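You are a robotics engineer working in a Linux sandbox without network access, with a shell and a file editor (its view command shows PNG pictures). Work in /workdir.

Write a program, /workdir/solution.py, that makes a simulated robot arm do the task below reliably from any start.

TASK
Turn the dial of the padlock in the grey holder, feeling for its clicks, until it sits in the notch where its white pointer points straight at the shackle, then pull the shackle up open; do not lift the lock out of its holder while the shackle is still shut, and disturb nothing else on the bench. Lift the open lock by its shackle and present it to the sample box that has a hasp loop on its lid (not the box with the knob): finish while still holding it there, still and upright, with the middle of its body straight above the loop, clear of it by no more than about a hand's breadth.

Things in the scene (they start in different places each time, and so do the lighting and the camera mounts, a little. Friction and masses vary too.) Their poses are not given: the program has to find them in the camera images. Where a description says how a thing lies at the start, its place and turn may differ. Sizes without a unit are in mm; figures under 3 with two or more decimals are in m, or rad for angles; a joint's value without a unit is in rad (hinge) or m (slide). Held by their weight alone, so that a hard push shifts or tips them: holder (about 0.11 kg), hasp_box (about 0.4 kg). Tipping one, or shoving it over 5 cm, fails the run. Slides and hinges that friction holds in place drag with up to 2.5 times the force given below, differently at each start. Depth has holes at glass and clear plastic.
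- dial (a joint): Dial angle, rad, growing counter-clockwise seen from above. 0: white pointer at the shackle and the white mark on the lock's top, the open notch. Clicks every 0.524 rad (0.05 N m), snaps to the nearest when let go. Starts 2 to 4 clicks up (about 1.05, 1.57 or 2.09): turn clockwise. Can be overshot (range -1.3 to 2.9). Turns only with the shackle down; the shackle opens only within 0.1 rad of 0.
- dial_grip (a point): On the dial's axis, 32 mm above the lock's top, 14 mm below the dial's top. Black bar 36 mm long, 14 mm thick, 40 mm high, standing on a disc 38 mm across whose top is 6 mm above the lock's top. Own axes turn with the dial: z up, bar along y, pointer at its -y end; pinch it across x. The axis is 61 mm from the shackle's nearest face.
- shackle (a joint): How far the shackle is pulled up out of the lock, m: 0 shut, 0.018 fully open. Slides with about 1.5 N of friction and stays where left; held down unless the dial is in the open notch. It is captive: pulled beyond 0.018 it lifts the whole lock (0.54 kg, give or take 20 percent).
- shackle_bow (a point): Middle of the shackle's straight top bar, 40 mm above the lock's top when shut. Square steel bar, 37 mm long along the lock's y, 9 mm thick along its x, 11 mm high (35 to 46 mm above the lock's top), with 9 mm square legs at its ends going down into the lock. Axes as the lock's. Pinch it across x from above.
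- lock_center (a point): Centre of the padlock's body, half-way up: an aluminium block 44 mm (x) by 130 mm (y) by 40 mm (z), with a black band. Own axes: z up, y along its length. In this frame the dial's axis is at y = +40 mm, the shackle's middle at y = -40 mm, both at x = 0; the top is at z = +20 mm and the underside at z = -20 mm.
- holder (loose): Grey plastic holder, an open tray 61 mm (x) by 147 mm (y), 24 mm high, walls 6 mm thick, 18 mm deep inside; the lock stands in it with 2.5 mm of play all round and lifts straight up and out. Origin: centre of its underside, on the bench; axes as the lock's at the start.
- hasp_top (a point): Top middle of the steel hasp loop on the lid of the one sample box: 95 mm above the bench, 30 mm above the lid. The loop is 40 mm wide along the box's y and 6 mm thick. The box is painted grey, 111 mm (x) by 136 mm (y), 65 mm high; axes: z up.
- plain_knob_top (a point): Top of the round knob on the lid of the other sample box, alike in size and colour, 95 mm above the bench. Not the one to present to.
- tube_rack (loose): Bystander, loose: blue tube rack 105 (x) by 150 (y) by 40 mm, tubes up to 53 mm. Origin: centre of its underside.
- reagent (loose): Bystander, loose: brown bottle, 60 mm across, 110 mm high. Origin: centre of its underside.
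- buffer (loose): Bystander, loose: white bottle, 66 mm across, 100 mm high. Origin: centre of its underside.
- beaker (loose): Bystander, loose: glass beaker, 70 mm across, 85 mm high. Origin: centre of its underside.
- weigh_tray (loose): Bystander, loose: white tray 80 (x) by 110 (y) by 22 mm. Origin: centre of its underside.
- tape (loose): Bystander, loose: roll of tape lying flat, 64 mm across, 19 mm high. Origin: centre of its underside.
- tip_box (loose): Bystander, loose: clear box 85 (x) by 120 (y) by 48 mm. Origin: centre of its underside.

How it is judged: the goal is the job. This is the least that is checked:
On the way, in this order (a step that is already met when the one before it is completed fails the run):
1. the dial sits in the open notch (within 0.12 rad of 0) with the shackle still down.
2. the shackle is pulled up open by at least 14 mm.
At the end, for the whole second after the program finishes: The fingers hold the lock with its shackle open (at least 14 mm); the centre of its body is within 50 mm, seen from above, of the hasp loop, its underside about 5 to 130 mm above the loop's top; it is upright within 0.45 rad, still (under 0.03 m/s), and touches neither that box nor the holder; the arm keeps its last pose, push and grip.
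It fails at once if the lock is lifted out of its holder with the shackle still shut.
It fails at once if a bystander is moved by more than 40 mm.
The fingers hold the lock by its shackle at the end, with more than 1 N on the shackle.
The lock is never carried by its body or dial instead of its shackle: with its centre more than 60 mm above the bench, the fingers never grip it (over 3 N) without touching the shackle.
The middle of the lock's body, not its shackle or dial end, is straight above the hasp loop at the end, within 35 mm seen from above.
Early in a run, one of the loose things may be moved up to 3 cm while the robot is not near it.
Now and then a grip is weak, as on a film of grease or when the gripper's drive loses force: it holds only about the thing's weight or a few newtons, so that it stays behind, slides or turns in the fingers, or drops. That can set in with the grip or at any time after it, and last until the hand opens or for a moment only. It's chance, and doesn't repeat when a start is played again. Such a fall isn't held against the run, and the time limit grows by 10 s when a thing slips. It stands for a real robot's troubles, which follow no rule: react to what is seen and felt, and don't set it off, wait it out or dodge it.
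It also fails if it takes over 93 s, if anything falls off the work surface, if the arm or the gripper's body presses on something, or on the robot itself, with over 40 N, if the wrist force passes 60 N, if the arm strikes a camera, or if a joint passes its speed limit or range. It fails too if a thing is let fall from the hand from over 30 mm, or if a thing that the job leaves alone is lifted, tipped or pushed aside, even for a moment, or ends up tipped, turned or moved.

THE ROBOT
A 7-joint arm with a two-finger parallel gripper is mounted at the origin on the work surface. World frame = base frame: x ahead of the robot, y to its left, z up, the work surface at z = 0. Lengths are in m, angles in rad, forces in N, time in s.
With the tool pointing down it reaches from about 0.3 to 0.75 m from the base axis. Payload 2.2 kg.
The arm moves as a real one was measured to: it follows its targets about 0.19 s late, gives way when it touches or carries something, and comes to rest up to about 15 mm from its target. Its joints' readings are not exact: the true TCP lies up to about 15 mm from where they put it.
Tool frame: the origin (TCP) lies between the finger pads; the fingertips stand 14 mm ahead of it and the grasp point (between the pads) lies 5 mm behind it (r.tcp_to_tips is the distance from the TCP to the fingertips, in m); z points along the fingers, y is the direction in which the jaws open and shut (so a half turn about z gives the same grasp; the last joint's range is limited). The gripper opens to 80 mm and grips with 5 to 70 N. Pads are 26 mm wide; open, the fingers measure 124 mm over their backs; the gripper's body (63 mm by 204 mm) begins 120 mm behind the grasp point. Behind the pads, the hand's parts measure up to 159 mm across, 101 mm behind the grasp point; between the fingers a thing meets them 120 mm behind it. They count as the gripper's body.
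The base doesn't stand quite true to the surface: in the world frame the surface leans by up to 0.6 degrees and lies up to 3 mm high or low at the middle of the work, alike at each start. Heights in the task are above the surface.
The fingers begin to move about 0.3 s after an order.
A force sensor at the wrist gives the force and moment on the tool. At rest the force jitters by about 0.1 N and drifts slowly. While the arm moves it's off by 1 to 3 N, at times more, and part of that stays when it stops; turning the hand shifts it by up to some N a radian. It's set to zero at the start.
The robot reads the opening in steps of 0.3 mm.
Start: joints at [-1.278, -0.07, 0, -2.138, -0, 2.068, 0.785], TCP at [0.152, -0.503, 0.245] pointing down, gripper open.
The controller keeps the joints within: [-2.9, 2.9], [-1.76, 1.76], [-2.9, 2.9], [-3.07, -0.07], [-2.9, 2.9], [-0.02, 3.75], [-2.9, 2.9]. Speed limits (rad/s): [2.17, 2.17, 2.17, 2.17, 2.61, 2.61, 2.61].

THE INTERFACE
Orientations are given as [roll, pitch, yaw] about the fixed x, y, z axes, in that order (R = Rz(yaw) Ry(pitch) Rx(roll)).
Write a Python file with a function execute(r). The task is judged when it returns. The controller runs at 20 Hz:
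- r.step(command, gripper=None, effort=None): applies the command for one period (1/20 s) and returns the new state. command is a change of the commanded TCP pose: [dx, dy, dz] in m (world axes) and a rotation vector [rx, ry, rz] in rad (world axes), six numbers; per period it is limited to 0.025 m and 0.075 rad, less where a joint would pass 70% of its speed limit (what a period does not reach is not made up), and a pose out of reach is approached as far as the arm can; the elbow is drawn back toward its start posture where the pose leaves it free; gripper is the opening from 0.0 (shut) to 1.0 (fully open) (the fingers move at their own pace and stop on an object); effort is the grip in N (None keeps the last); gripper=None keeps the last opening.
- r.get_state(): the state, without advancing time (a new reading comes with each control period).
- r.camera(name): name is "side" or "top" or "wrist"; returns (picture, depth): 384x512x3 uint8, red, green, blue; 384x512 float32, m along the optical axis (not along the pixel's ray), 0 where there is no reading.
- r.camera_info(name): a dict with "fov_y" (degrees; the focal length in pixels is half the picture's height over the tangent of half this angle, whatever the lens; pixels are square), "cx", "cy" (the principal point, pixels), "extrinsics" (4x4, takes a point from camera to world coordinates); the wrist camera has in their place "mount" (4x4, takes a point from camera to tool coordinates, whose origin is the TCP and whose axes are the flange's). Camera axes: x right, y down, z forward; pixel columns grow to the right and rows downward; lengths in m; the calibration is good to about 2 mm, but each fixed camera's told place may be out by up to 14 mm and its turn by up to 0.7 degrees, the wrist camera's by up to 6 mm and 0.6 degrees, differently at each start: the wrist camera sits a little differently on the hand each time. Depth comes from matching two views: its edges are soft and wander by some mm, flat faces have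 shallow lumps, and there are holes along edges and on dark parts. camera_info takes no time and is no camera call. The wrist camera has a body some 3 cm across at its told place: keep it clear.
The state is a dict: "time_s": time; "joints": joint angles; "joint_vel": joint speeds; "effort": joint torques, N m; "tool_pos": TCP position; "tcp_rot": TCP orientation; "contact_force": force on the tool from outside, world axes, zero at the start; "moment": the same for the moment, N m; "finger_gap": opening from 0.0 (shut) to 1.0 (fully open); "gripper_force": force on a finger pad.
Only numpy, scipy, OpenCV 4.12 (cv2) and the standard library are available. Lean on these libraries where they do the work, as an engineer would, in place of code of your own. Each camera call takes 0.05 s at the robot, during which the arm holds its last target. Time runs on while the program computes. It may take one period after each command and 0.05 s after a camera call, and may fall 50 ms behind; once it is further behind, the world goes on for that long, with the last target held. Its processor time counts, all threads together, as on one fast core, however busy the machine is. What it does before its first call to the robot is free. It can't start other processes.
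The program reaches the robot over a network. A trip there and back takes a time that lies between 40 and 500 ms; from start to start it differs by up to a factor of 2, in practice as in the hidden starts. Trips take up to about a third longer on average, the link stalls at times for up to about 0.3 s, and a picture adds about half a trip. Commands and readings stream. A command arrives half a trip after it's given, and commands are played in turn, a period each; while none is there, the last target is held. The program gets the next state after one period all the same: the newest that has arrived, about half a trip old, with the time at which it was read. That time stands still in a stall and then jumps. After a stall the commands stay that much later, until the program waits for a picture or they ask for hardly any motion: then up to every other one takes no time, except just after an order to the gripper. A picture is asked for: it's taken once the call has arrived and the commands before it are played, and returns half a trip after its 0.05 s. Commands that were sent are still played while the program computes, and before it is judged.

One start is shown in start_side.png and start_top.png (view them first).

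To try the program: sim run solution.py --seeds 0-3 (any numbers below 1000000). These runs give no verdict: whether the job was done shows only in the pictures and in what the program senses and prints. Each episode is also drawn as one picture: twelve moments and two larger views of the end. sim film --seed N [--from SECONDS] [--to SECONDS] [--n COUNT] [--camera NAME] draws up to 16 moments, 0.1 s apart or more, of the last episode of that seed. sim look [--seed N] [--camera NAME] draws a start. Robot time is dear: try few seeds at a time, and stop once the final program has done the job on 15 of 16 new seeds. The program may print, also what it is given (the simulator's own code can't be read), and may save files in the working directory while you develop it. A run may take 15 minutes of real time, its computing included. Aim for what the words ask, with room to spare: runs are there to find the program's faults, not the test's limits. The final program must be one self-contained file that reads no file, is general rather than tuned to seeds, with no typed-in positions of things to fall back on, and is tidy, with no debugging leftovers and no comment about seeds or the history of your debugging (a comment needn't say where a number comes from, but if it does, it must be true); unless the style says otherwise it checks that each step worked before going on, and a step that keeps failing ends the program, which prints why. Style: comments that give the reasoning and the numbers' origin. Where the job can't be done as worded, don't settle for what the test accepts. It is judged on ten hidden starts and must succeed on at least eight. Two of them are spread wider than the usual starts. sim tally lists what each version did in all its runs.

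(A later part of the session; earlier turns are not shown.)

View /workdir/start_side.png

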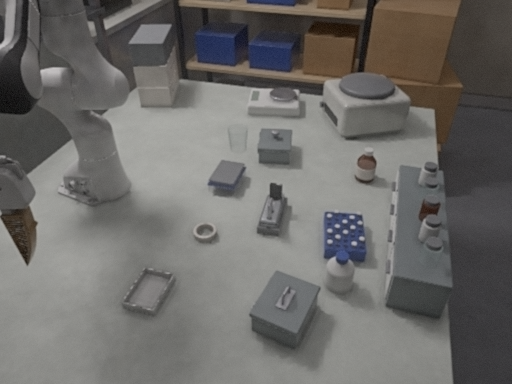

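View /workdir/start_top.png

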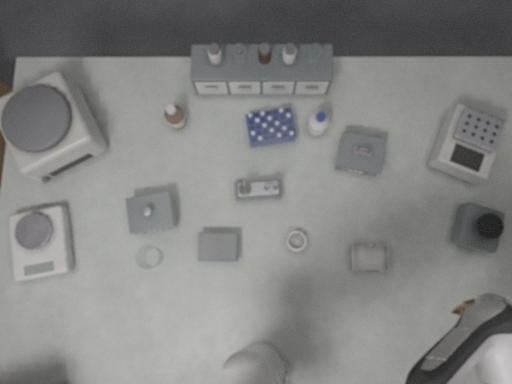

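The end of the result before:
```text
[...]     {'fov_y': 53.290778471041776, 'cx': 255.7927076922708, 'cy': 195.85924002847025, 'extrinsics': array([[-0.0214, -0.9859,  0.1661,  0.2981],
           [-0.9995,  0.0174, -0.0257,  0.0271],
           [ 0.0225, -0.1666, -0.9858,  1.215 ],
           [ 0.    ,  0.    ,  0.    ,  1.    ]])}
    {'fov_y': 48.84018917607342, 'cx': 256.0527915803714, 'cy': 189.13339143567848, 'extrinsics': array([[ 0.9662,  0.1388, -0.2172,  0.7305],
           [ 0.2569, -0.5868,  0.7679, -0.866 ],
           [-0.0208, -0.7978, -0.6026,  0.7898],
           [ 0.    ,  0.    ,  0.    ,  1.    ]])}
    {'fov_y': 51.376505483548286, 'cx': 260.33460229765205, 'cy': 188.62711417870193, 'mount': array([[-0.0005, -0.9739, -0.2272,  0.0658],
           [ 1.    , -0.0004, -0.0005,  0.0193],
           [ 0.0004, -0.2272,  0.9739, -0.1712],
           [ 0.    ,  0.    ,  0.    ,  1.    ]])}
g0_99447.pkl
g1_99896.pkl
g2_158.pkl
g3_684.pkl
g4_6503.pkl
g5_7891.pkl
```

```bash
cd /workdir; cat > v1.py <<'E'
import pickle,glob,numpy as np,cv2
def cloud(depth,info,T):
    f=192/np.tan(np.radians(info['fov_y'])/2)
    u,v=np.meshgrid(np.arange(512),np.arange(384))
    P=np.stack([(u-info['cx'])/f*depth,(v-info['cy'])/f*depth,depth],-1)
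    return P@T[:3,:3].T+T[:3,3]
if __name__=='__main__':
  rows=[]
  for fn in sorted(glob.glob('data/g*'))[:3]:
    d=pickle.load(open(fn,'rb'));row=[]
    for c in ('top','side'):
        (im,dp),info=d[c];P=cloud(dp,info,info['extrinsics'])
        h=cv2.applyColorMap(np.clip((P[...,2]+.02)/.14*255,0,255).astype('u1'),cv2.COLORMAP_TURBO);h[dp==0]=0
        row.append(cv2.resize(h,None,fx=1.7,fy=1.7,interpolation=0))
    rows.append(np.hstack(row))
  cv2.imwrite('m.png',np.vstack(rows))
E
python3 v1.py
```

View /workdir/m.png

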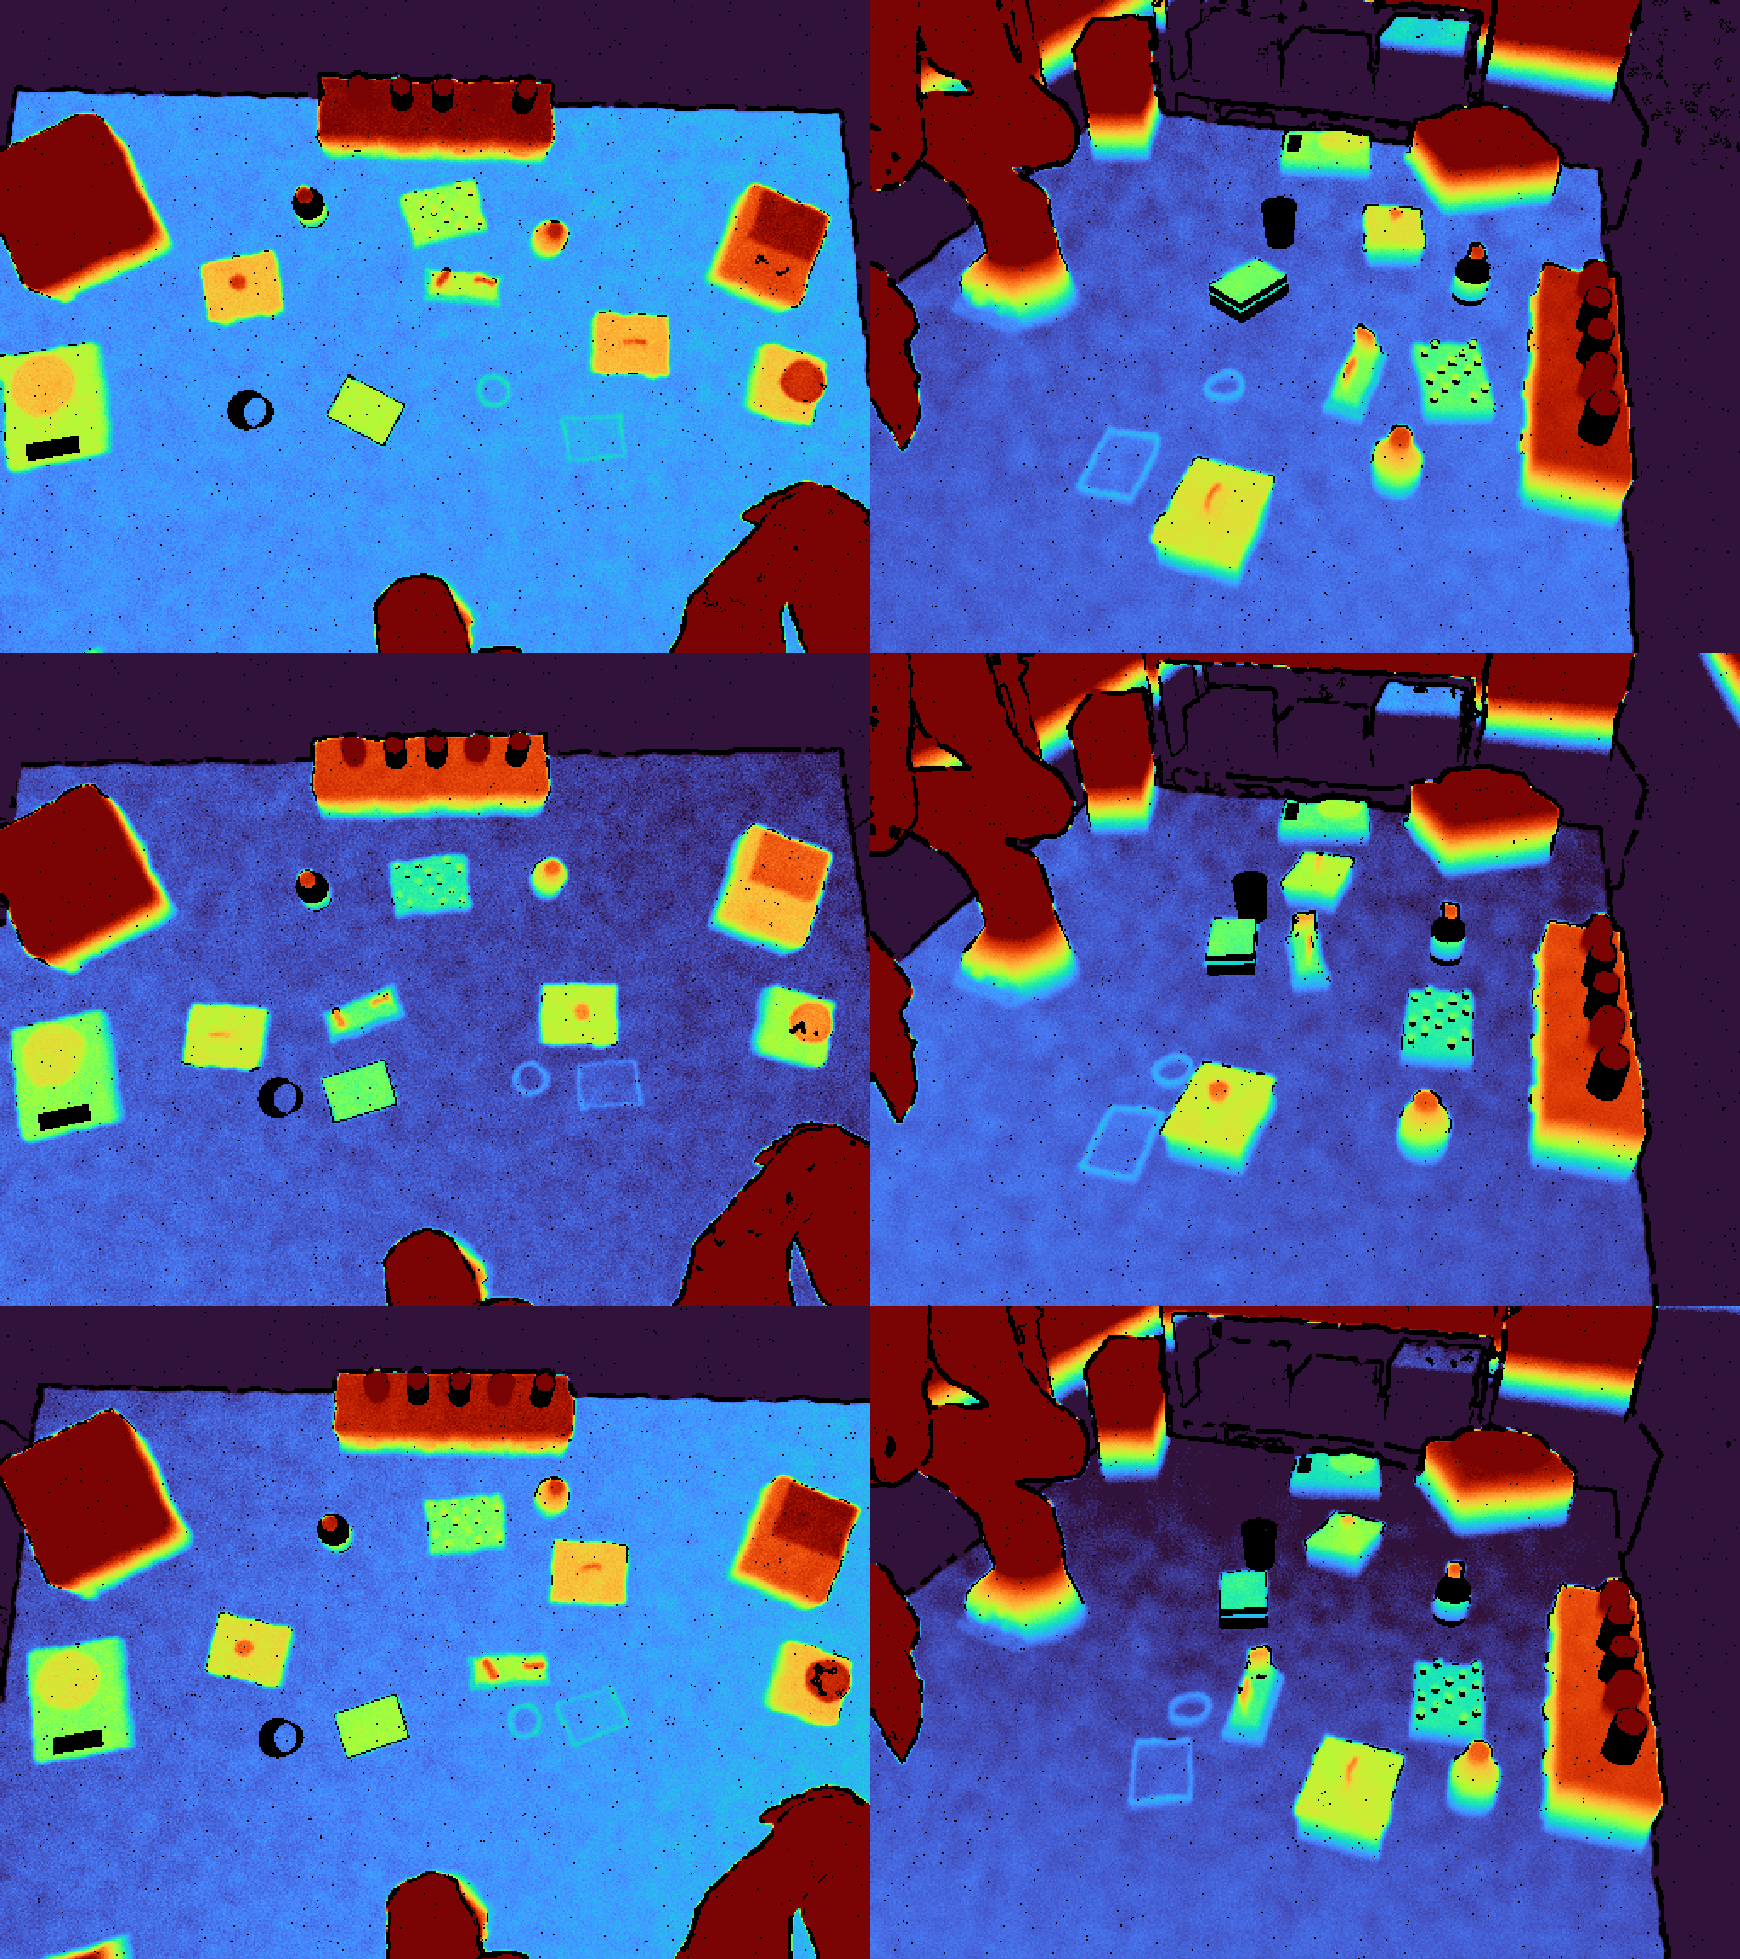

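```bash
cd /workdir; cat > v2.py <<'E'
import pickle,glob,numpy as np,cv2
from v1 import cloud
import matplotlib
E
python3 v2.py; cat > v2.py <<'E'
import pickle,glob,numpy as np,cv2
from v1 import cloud
rows=[]
for fn in sorted(glob.glob('data/g*'))[:3]:
    d=pickle.load(open(fn,'rb'))
    (im,dp),info=d['wrist'];P=cloud(dp,info,info['mount'])
    h=cv2.applyColorMap(np.clip((P[...,2]+.1)/.14*255,0,255).astype('u1'),cv2.COLORMAP_TURBO);h[dp==0]=0
    Q=P[(dp>0)&(P[...,2]<.05)]
    def pl(a,b):
        I=np.zeros((384,384,3),'u1')
        for k in range(-10,10): 
            I[np.clip(192+k*20,0,383)]=60;I[:,np.clip(192+k*20,0,383)]=60
        I[192]=(0,0,200);I[:,192]=(0,0,200)
        I[np.clip(192+b*2000,0,383).astype(int),np.clip(192+a*2000,0,383).astype(int)]=255
        return I
    rows.append(np.hstack([im[...,::-1],h,pl(Q[:,1],Q[:,2]),pl(Q[:,0],Q[:,2])]))
cv2.imwrite('m.png',np.vstack(rows))
E
python3 v2.py
```

View /workdir/m.png

```text
Traceback (most recent call last):
  File "/workdir/v2.py", line 3, in <module>
    import matplotlib
ModuleNotFoundError: No module named 'matplotlib'
```

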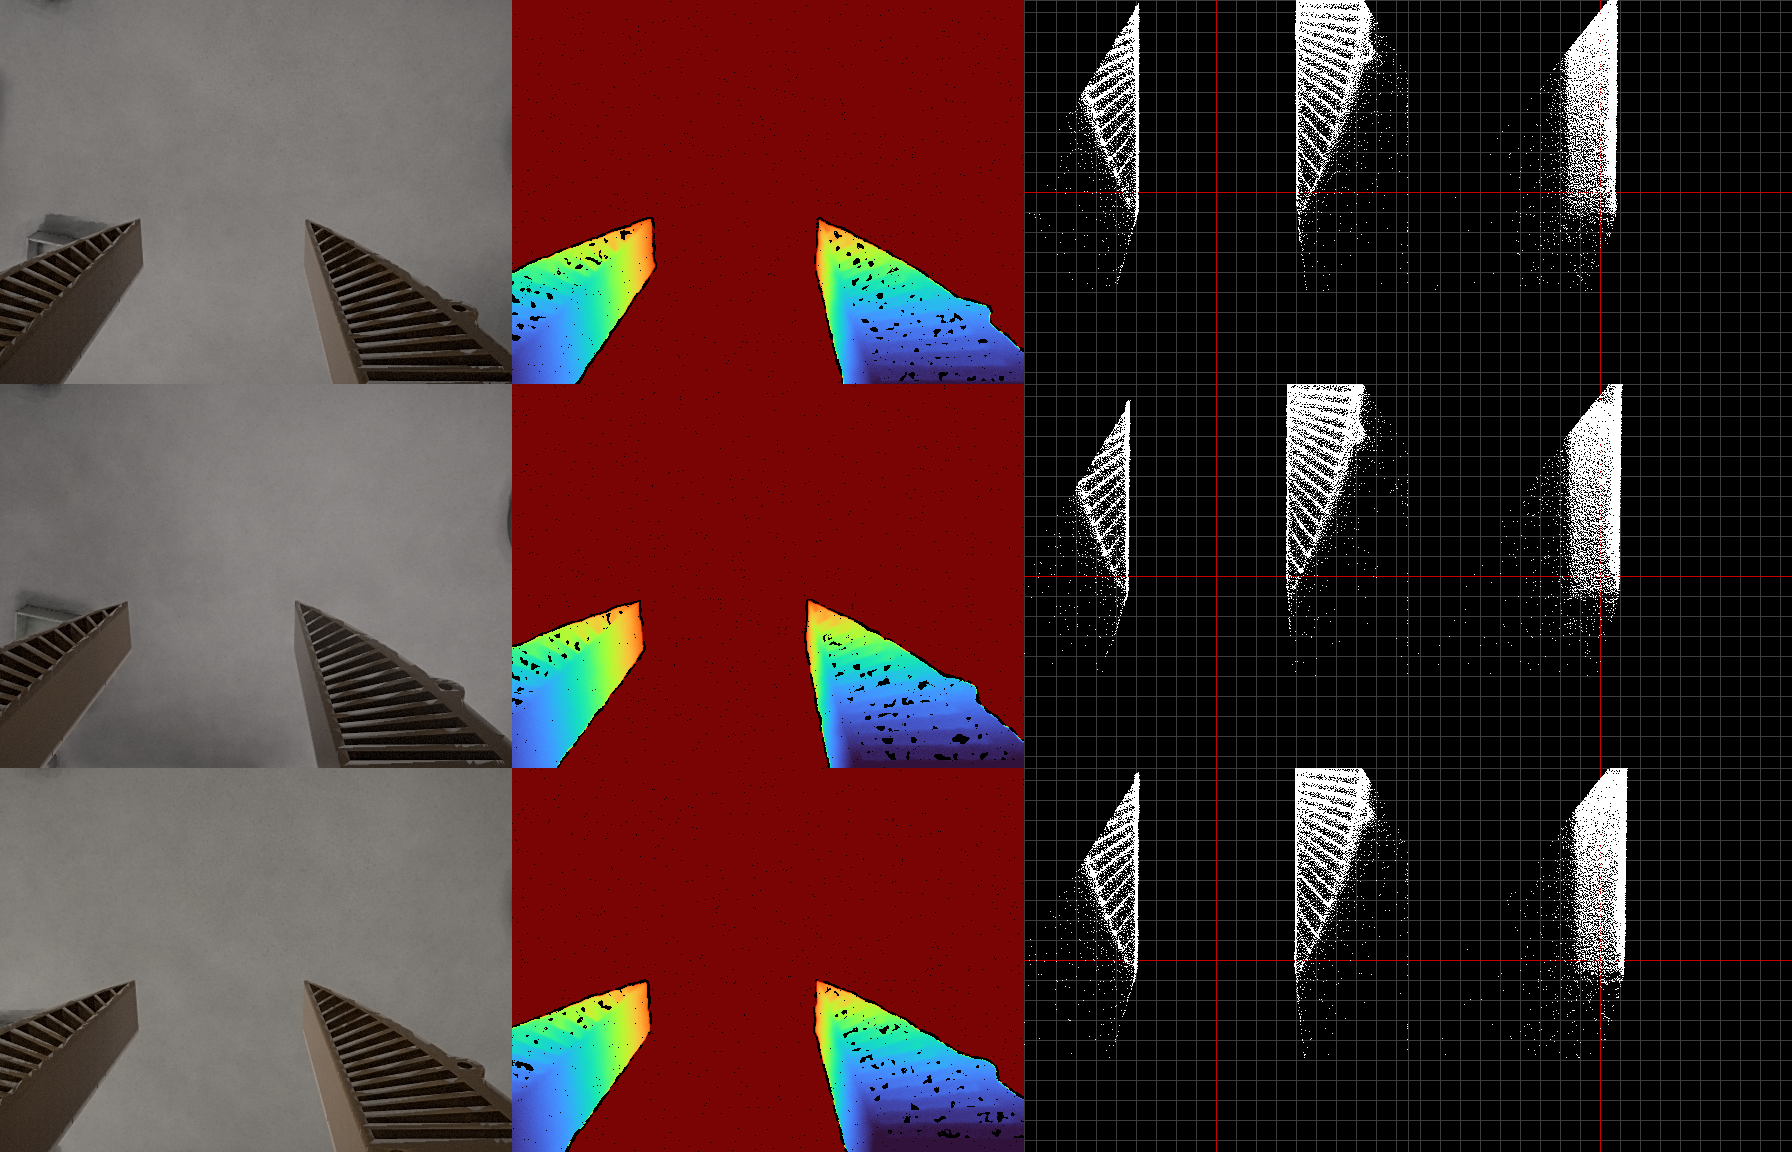

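```bash
cd /workdir; cat > v3.py <<'E'
import pickle,glob,numpy as np,cv2
from v1 import cloud
np.set_printoptions(precision=1,suppress=True,linewidth=200)
for fn in sorted(glob.glob('data/g*')):
    d=pickle.load(open(fn,'rb'))
    (im,dp),info=d['wrist'];P=cloud(dp,info,info['mount'])*1000
    m=(dp>0)&(P[...,2]<30)
    g=cv2.morphologyEx(dp,cv2.MORPH_GRADIENT,np.ones((3,3)))
    Q=P[m&(g<.01)]
    print(fn)
    for s in (-1,1):
        F=Q[Q[:,1]*s>0]
        o=[]
        for z in (-60,-40,-20,-5):
            S=F[abs(F[:,2]-z)<4]
            yi=np.percentile(S[:,1]*s,20); xs=np.percentile(S[:,0],80)
            pad=S[(S[:,0]<xs-4)&(abs(S[:,1]*s-yi)<3)]; side=S[(S[:,1]*s>yi+1.5)&(abs(S[:,0]-xs)<3)]
            o.append([np.median(pad[:,1]),np.median(side[:,0]),np.percentile(pad[:,0],1),np.percentile(S[:,1]*s,99)-abs(np.median(pad[:,1]))])
        print(s,*np.array(o),'tip',np.percentile(F[:,2],[99.5,99.9]))
    # image tip
    col=im.astype(int); 
E
python3 v3.py; python3 -c "
import pickle,glob,cv2,numpy as np
d=pickle.load(open(sorted(glob.glob('/workdir/data/g*'))[0],'rb'))
cv2.imwrite('/workdir/m.png',cv2.resize(d['wrist'][0][0][190:,60:400,::-1]*np.uint8(1),None,fx=4,fy=4,interpolation=cv2.INTER_CUBIC))"
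```

View /workdir/m.png

```text
data/g0_99447.pkl
-1 [-39.4   7.3 -16.2  19.9] [-39.4   7.3 -16.2  25.1] [-39.4   6.9 -15.6  17.7] [-39.4   6.6 -15.7  11. ] tip [ 8.2 10. ]
1 [ 40.5   6.9 -14.5  31.7] [ 40.5   6.6 -13.4  25.8] [ 40.6   6.3 -12.7  17.6] [ 40.4   6.7 -12.5  11.9] tip [-1.   6.7]
data/g1_99896.pkl
-1 [-44.2   8.9 -14.7  15.9] [-44.3   8.6 -14.8  23.7] [-44.4   8.  -14.6  15.8] [-44.3   8.  -14.2   9. ] tip [6.7 8.2]
1 [ 35.8   9.3 -12.2  31.5] [ 35.8   8.7 -10.   25.5] [35.8  8.4 -9.8 17.3] [35.5  7.9 -1.3  9.3] tip [-2.9  5.3]
data/g2_158.pkl
-1 [-39.7  11.8 -11.8  20.6] [-39.7  11.6 -11.4  23.8] [-39.7  11.7 -11.4  16.1] [-39.9  10.8 -11.2   9. ] tip [4.3 6.1]
1 [ 40.1  11.7 -10.1  30.3] [39.9 11.6 -9.3 24.7] [39.8 11.3 -9.  16.3] [39.7 11.  -7.7  9.4] tip [-4.3  2.9]
data/g3_684.pkl
-1 [-38.1   7.9 -16.   21.5] [-38.4   7.6 -15.9  24.4] [-38.6   7.6 -15.5  16. ] [-38.5   7.3 -15.3   9.8] tip [4.8 6.7]
1 [ 41.8   8.2 -13.9  31.4] [ 41.7   7.8 -13.4  25.3] [ 41.5   7.5 -12.8  17.4] [ 41.3   7.4 -12.4   9.5] tip [-0.9  3.7]
data/g4_6503.pkl
-1 [-38.8  16.   -8.1  20.1] [-38.7  15.9  -7.8  25.6] [-38.8  15.8  -7.5  17.8] [-38.8  15.7  -7.   12.2] tip [10.2 12.3]
1 [41.3 15.4 -7.  34.1] [41.3 15.3 -6.2 26. ] [41.5 14.7 -6.3 18.1] [41.4 15.2 -3.2 11.6] tip [0.3 7.6]
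data/g5_7891.pkl
-1 [-39.9  12.7 -11.3  19.6] [-39.9  12.5 -10.9  25.6] [-39.9  12.1 -10.7  18.2] [-40.1  12.4 -10.5  12.1] tip [10.8 12.6]
1 [39.9 13.2 -8.9 36.4] [39.8 12.9 -8.5 27. ] [39.9 12.6 -6.6 19.1] [39.9 12.4 -7.  12.4] tip [2.  9.3]
```

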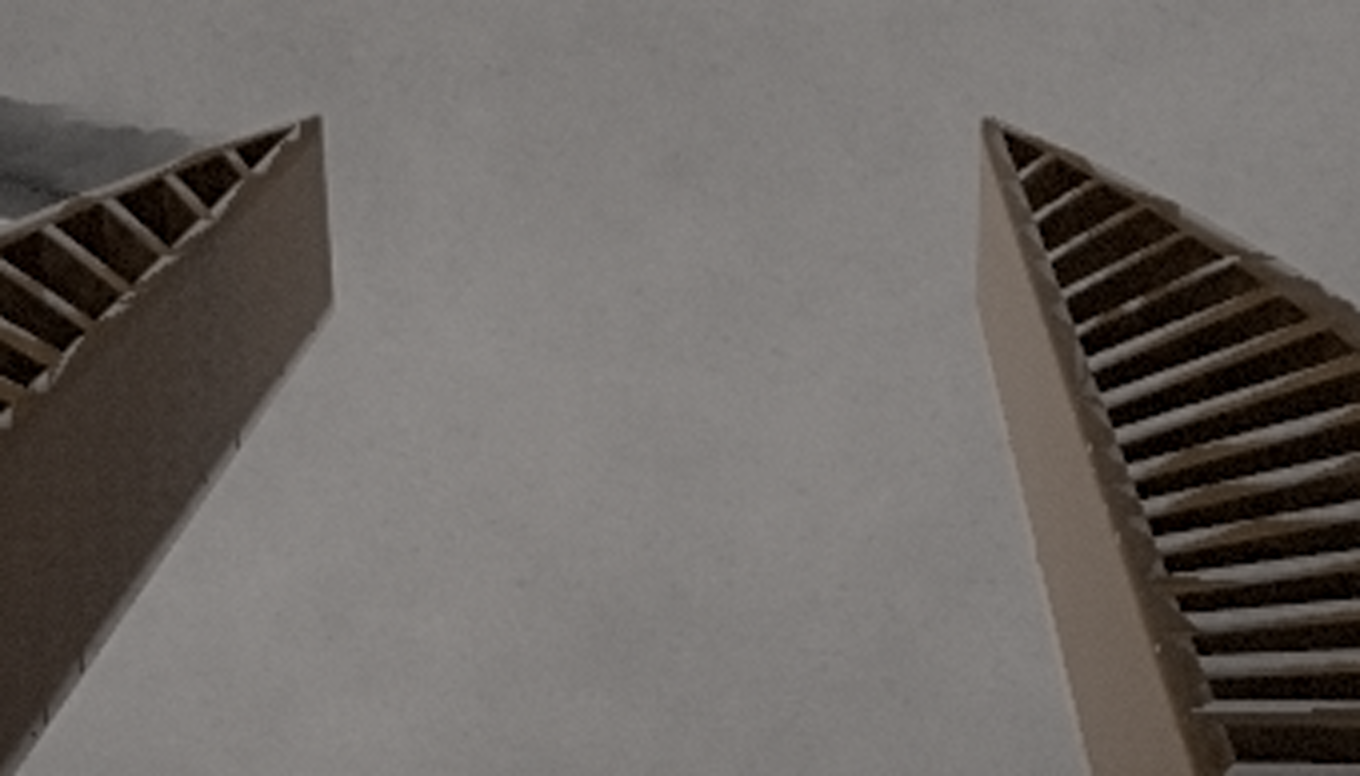

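```bash
cd /workdir; cat > base.py <<'E'
import cv2
import numpy as np
from scipy.optimize import least_squares
from scipy.spatial.transform import Rotation as Rot

def wrap(a, period=2*np.pi):
    return (a + period/2) % period - period/2

def cloud(depth, info, T):
    h, w = depth.shape
    f = h/2/np.tan(np.radians(info['fov_y'])/2)
    u, v = np.meshgrid((np.arange(w)-info['cx'])/f, (np.arange(h)-info['cy'])/f)
    P = np.stack([u*depth, v*depth, depth], -1)
    return P @ T[:3,:3].T + T[:3,3]

def bench_plane(P):
    P = P[::7]
    P = P[abs(P[:,2])<0.05]
    A = np.c_[P[:,:2], np.ones(len(P))]
    c = np.array([0,0,np.median(P[:,2])])
    for tol in (0.02,0.01,0.005,0.004):
        k = abs(A@c-P[:,2])<tol
        c = np.linalg.lstsq(A[k],P[k,2],rcond=None)[0]
    return c

def survey(r):
    _, d = r.camera('top'); info=r.camera_info('top')
    P = cloud(d,info,info['extrinsics'])
    ok = (d>0)&(P[...,0]>0.2)&(P[...,0]<0.8)&(abs(P[...,1])<0.55)
    c = bench_plane(P[ok])
    H = P[...,2]-P[...,:2]@c[:2]-c[2]
    n,lab = cv2.connectedComponents((ok&(H>0.034)).astype('u1'))
    for i in range(1,n):
        m=lab==i
        if m.sum()<200: continue
        (x,y),(a,b),ang = cv2.minAreaRect(P[m][:,:2].astype('f4'))
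        if 0.035<min(a,b)<0.065 and 0.115<max(a,b)<0.15:
            yaw = wrap(np.radians(ang)+(np.pi/2 if a>b else 0),np.pi)
            return np.array([x,y]),yaw
E
cat > probe.py <<'E'
exec(open('/workdir/base.py').read())
import pickle,time
def down(yaw): return Rot.from_euler('xyz',[np.pi,0,yaw])
def execute(r):
    np.set_printoptions(precision=4,suppress=True,linewidth=200)
    log=[];pics=[]
    s=r.get_state(); cp=s['tool_pos'].copy(); cR=Rot.from_euler('xyz',s['tcp_rot'])
    def snap():
        im=r.camera('wrist'); pics.append((im,r.get_state(),r.camera_info('wrist')))
    snap()
    xy,yaw=survey(r); print(xy,yaw)
    def move(p,R,T,wait=20,g=None):
        nonlocal cp,cR
        n=int(T*20);dp=p-cp;dr=(R*cR.inv()).as_rotvec()
        t=np.linspace(0,1,n+1);u=np.diff(t*t*(3-2*t))
        for k in list(u)+[0]*wait:
            s=r.step(np.r_[dp*k,dr*k],g);cp=cp+dp*k;cR=Rot.from_rotvec(dr*k)*cR
            log.append((cp,cR.as_rotvec(),s))
        print('t',s['time_s'],'err',s['tool_pos']-cp,(Rot.from_euler('xyz',s['tcp_rot'])*cR.inv()).as_rotvec(),'F',s['contact_force'],s['moment'],'q',s['joints'])
    ey=np.array([-np.sin(yaw),np.cos(yaw)])
    move(np.r_[xy,0.2],down(yaw),3);snap()
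    move(np.r_[xy+0.04*ey,0.125],down(yaw),1);snap()
    for d in ([.002,0,0],[.002,0,0],[.002,0,0],[-.002,0,0],[-.002,0,0],[-.002,0,0],[0,.002,0],[0,.002,0],[0,-.002,0],[0,-.002,0],[0,0,.002],[0,0,.002]):
        move(cp+d,cR,0.1,wait=13)
    move(np.r_[xy+0.04*ey,0.125],down(yaw-1.4),2);snap()
    move(np.r_[xy-0.04*ey,0.125],down(yaw+1.57),3.5);snap()
    pickle.dump((log,pics),open('/workdir/data/p_%d.pkl'%(xy[0]*1000),'wb'))
E
sim run probe.py --seeds 0-1; ls data
```

```text
seed 0: ran (25.37 s)
  peaks (forces smoothed over 0.04 s; joint_speed as a share of its limit): {'wrist_N': 2.82, 'joint_speed': 0.68}
  printed:
    [0.7139 0.5231] 1.570094184373497
    t 4.3917 err [-0.051  -0.1004  0.0018] [-0.0027 -0.001  -0.1269] F [ -6.3824 -14.5191  -0.6695] [-0.6375  0.1548  0.1732] q [ 0.4473  1.0424  0.3639 -0.5694 -0.3152  1.5804 -0.0177]
    t 6.6167 err [-0.05   -0.0994  0.001 ] [-0.0088  0.008  -0.1173] F [ -6.1319 -14.2756  -0.1793] [-0.6147  0.1337  0.1823] q [ 0.4956  0.8004  0.1575 -1.1667 -0.1235  1.9464 -0.0151]
    t 7.6083 err [-0.0515 -0.1007  0.0004] [-0.0112  0.0082 -0.1249] F [ -5.9324 -14.3947  -0.3238] [-0.6055  0.1254  0.1785] q [ 0.5224  0.7986  0.1142 -1.1667 -0.0919  1.9472 -0.023 ]
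    t 8.3583 err [-0.053  -0.1021 -0.0001] [-0.0124  0.0089 -0.1251] F [ -6.1187 -14.6175   0.0346] [-0.6077  0.1344  0.1678] q [ 0.5395  0.798   0.085  -1.1666 -0.0701  1.9473 -0.0344]
    t 9.1 err [-0.0539 -0.1029  0.0003] [-0.0123  0.0081 -0.1251] F [ -6.3814 -14.3951  -0.07  ] [-0.6109  0.1387  0.176 ] q [ 0.5507  0.7977  0.0653 -1.1651 -0.0554  1.9473 -0.0426]
    t 9.8583 err [-0.0529 -0.1018  0.    ] [-0.0128  0.0085 -0.1249] F [ -6.4528 -14.8152  -0.1439] [-0.6213  0.1447  0.1851] q [ 0.5609  0.7977  0.0527 -1.1651 -0.0458  1.9472 -0.0451]
    t 10.6 err [-0.0513 -0.1006  0.0007] [-0.0121  0.0074 -0.1246] F [ -6.0371 -14.5454   0.0953] [-0.6011  0.134   0.1684] q [ 0.5684  0.7967  0.0436 -1.1651 -0.0389  1.9477 -0.0468]
    t 11.3583 err [-0.0499 -0.0995  0.0012] [-0.0115  0.0064 -0.1241] F [ -6.5611 -14.6552  -0.4143] [-0.6238  0.1496  0.1735] q [ 0.5741  0.7953  0.0372 -1.1662 -0.0341  1.9488 -0.0479]
    t 12.1083 err [-0.0508 -0.1002  0.0011] [-0.0116  0.0065 -0.1232] F [ -5.8382 -14.6804  -0.3163] [-0.6103  0.14    0.1803] q [ 0.5793  0.7953  0.0326 -1.1664 -0.0305  1.949  -0.0482]
    t 12.85 err [-0.0517 -0.101   0.0011] [-0.0115  0.0066 -0.1223] F [ -6.0065 -14.4934  -0.1658] [-0.6114  0.1311  0.1736] q [ 0.5831  0.7952  0.0297 -1.1664 -0.0282  1.949  -0.0482]
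    t 13.6083 err [-0.0507 -0.1004  0.0011] [-0.0121  0.0061 -0.1247] F [ -6.4002 -14.5217  -0.046 ] [-0.6079  0.1524  0.1768] q [ 0.5832  0.7952  0.0265 -1.1664 -0.0265  1.949  -0.0485]
    t 14.3583 err [-0.0499 -0.0995  0.0011] [-0.0125  0.0057 -0.1244] F [ -6.5596 -14.3955  -0.1719] [-0.5945  0.1572  0.1788] q [ 0.5833  0.7951  0.0238 -1.1664 -0.0251  1.9491 -0.0512]
    t 15.1083 err [-0.0494 -0.0992  0.0013] [-0.0104  0.0037 -0.1245] F [ -6.1636 -14.4892  -0.3654] [-0.6103  0.1418  0.1747] q [ 0.5832  0.7922  0.0236 -1.1664 -0.0246  1.9491 -0.0515]
    t 15.8583 err [-0.049  -0.099   0.0011] [-0.0089  0.0019 -0.1246] F [ -5.9597 -14.5058  -0.3447] [-0.5985  0.1416  0.1688] q [ 0.5832  0.7899  0.0234 -1.1664 -0.0242  1.9491 -0.0517]
    t 18.8583 err [-0.0521 -0.1     0.0023] [-0.0147  0.0058 -0.1053] F [-8.9492 -4.4337 -0.0376] [-0.1701  0.2798  0.0858] q [ 0.6834  0.7899 -0.1274 -1.1781  0.0884  1.9491  1.2799]
    t 23.6417 err [-0.066  -0.1094  0.0008] [ 0.0082  0.0005 -0.1336] F [  4.8785 -12.4572  -0.5793] [-0.559  -0.3299  0.1067] q [ 0.5091  1.1657  0.0991 -0.5118 -0.0845  1.6798 -1.6644]
seed 1: ran (25.38 s)
  peaks (forces smoothed over 0.04 s; joint_speed as a share of its limit): {'wrist_N': 2.76, 'joint_speed': 0.59}
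  printed:
    [ 0.6533 -0.5306] 1.5696180111705909
    t 4.4417 err [-0.045   0.0184 -0.0069] [-0.0093 -0.0156 -0.1437] F [-4.7982  9.7459 -0.0672] [-0.1135  0.0754  0.1368] q [-0.7198  1.0682  0.063  -0.5183 -0.0537  1.6037 -1.3296]
    t 6.7167 err [-0.0425  0.0186 -0.0092] [-0.0098 -0.0035 -0.1391] F [-4.5543  9.6645  0.1247] [-0.1134  0.0619  0.1311] q [-0.7461  0.8358  0.027  -1.127  -0.0279  1.9713 -1.3628]
    t 7.7333 err [-0.0444  0.0188 -0.0092] [-0.0082 -0.0047 -0.1398] F [-4.4925  9.7654  0.3532] [-0.1016  0.062   0.1269] q [-0.7461  0.8358  0.0263 -1.1271 -0.0252  1.9714 -1.3636]
    t 8.4917 err [-0.0459  0.0193 -0.0092] [-0.0069 -0.0057 -0.1402] F [-4.31    9.6336  0.3679] [-0.1051  0.0616  0.1344] q [-0.7459  0.8358  0.0264 -1.1271 -0.0233  1.9714 -1.3636]
    t 9.2333 err [-0.0468  0.0205 -0.0092] [-0.0062 -0.0063 -0.1387] F [-4.5467  9.5976  0.3462] [-0.1091  0.0594  0.1375] q [-0.744   0.8358  0.0264 -1.1271 -0.0224  1.9714 -1.3637]
    t 9.9833 err [-0.0455  0.0198 -0.0093] [-0.0066 -0.006  -0.1402] F [-4.6588  9.7945  0.4309] [-0.1035  0.0534  0.1343] q [-0.744   0.8359  0.0247 -1.127  -0.0216  1.9714 -1.3636]
    t 10.7333 err [-0.0442  0.019  -0.0093] [-0.007  -0.0055 -0.14  ] F [-4.3605  9.774   0.4367] [-0.1086  0.0609  0.1388] q [-0.744   0.8358  0.0227 -1.1271 -0.0207  1.9714 -1.3655]
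    t 11.4917 err [-0.043   0.0181 -0.0092] [-0.0077 -0.0051 -0.1397] F [-4.3434  9.5226  0.1318] [-0.1112  0.0558  0.1403] q [-0.744   0.8358  0.0208 -1.127  -0.02    1.9714 -1.3673]
    t 12.2417 err [-0.0436  0.0171 -0.0092] [-0.0072 -0.0054 -0.1397] F [-4.3447  9.3411  0.3407] [-0.1099  0.057   0.1359] q [-0.7439  0.83    0.0208 -1.1371 -0.0193  1.9757 -1.3673]
    t 12.9833 err [-0.0435  0.0173 -0.0093] [-0.0069 -0.0054 -0.1375] F [-4.4707  9.6202  0.1907] [-0.0967  0.0571  0.1406] q [-0.7418  0.8239  0.0208 -1.148  -0.0191  1.9802 -1.3673]
    t 13.7333 err [-0.0439  0.0189 -0.0094] [-0.0073 -0.005  -0.1382] F [-4.4264  9.6595  0.4149] [-0.1112  0.0591  0.1392] q [-0.7419  0.8237  0.02   -1.1485 -0.019   1.9804 -1.3673]
    t 14.4833 err [-0.0448  0.0199 -0.0093] [-0.0085 -0.0042 -0.1394] F [-4.513   9.8947  0.1438] [-0.1064  0.0577  0.1419] q [-0.7418  0.8237  0.018  -1.1484 -0.019   1.9804 -1.3674]
    t 15.2333 err [-0.0446  0.0198 -0.0103] [-0.0093 -0.0052 -0.1394] F [-4.6382  9.5742  0.3336] [-0.1045  0.0668  0.1412] q [-0.7418  0.8223  0.0181 -1.1484 -0.019   1.9804 -1.3674]
    t 15.9917 err [-0.0442  0.0194 -0.0104] [-0.0109 -0.0072 -0.1394] F [-4.7698  9.5491 -0.1412] [-0.104   0.0655  0.1451] q [-0.7418  0.8198  0.018  -1.1484 -0.019   1.9804 -1.3673]
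    t 18.9833 err [-0.043   0.02   -0.0057] [-0.028   0.0037 -0.1205] F [1.7498 6.488  0.1719] [0.021  0.0377 0.1074] q [-0.6373  0.823  -0.1327 -1.1484  0.0794  1.9804 -0.0223]
    t 23.7583 err [-0.0616  0.032  -0.0092] [ 0.0184 -0.0214 -0.1514] F [-8.586   3.2034  0.131 ] [-0.1717  0.0111  0.0159] q [-0.7236  1.1796  0.1505 -0.5163 -0.1128  1.6987 -2.8555]
seed 0 drawn, picture: /workdir/pics/film_8_0.png
seed 1 drawn, picture: /workdir/pics/film_8_1.png
2 run
g0_99447.pkl
g1_99896.pkl
g2_158.pkl
g3_684.pkl
g4_6503.pkl
g5_7891.pkl
p_653.pkl
p_713.pkl
```

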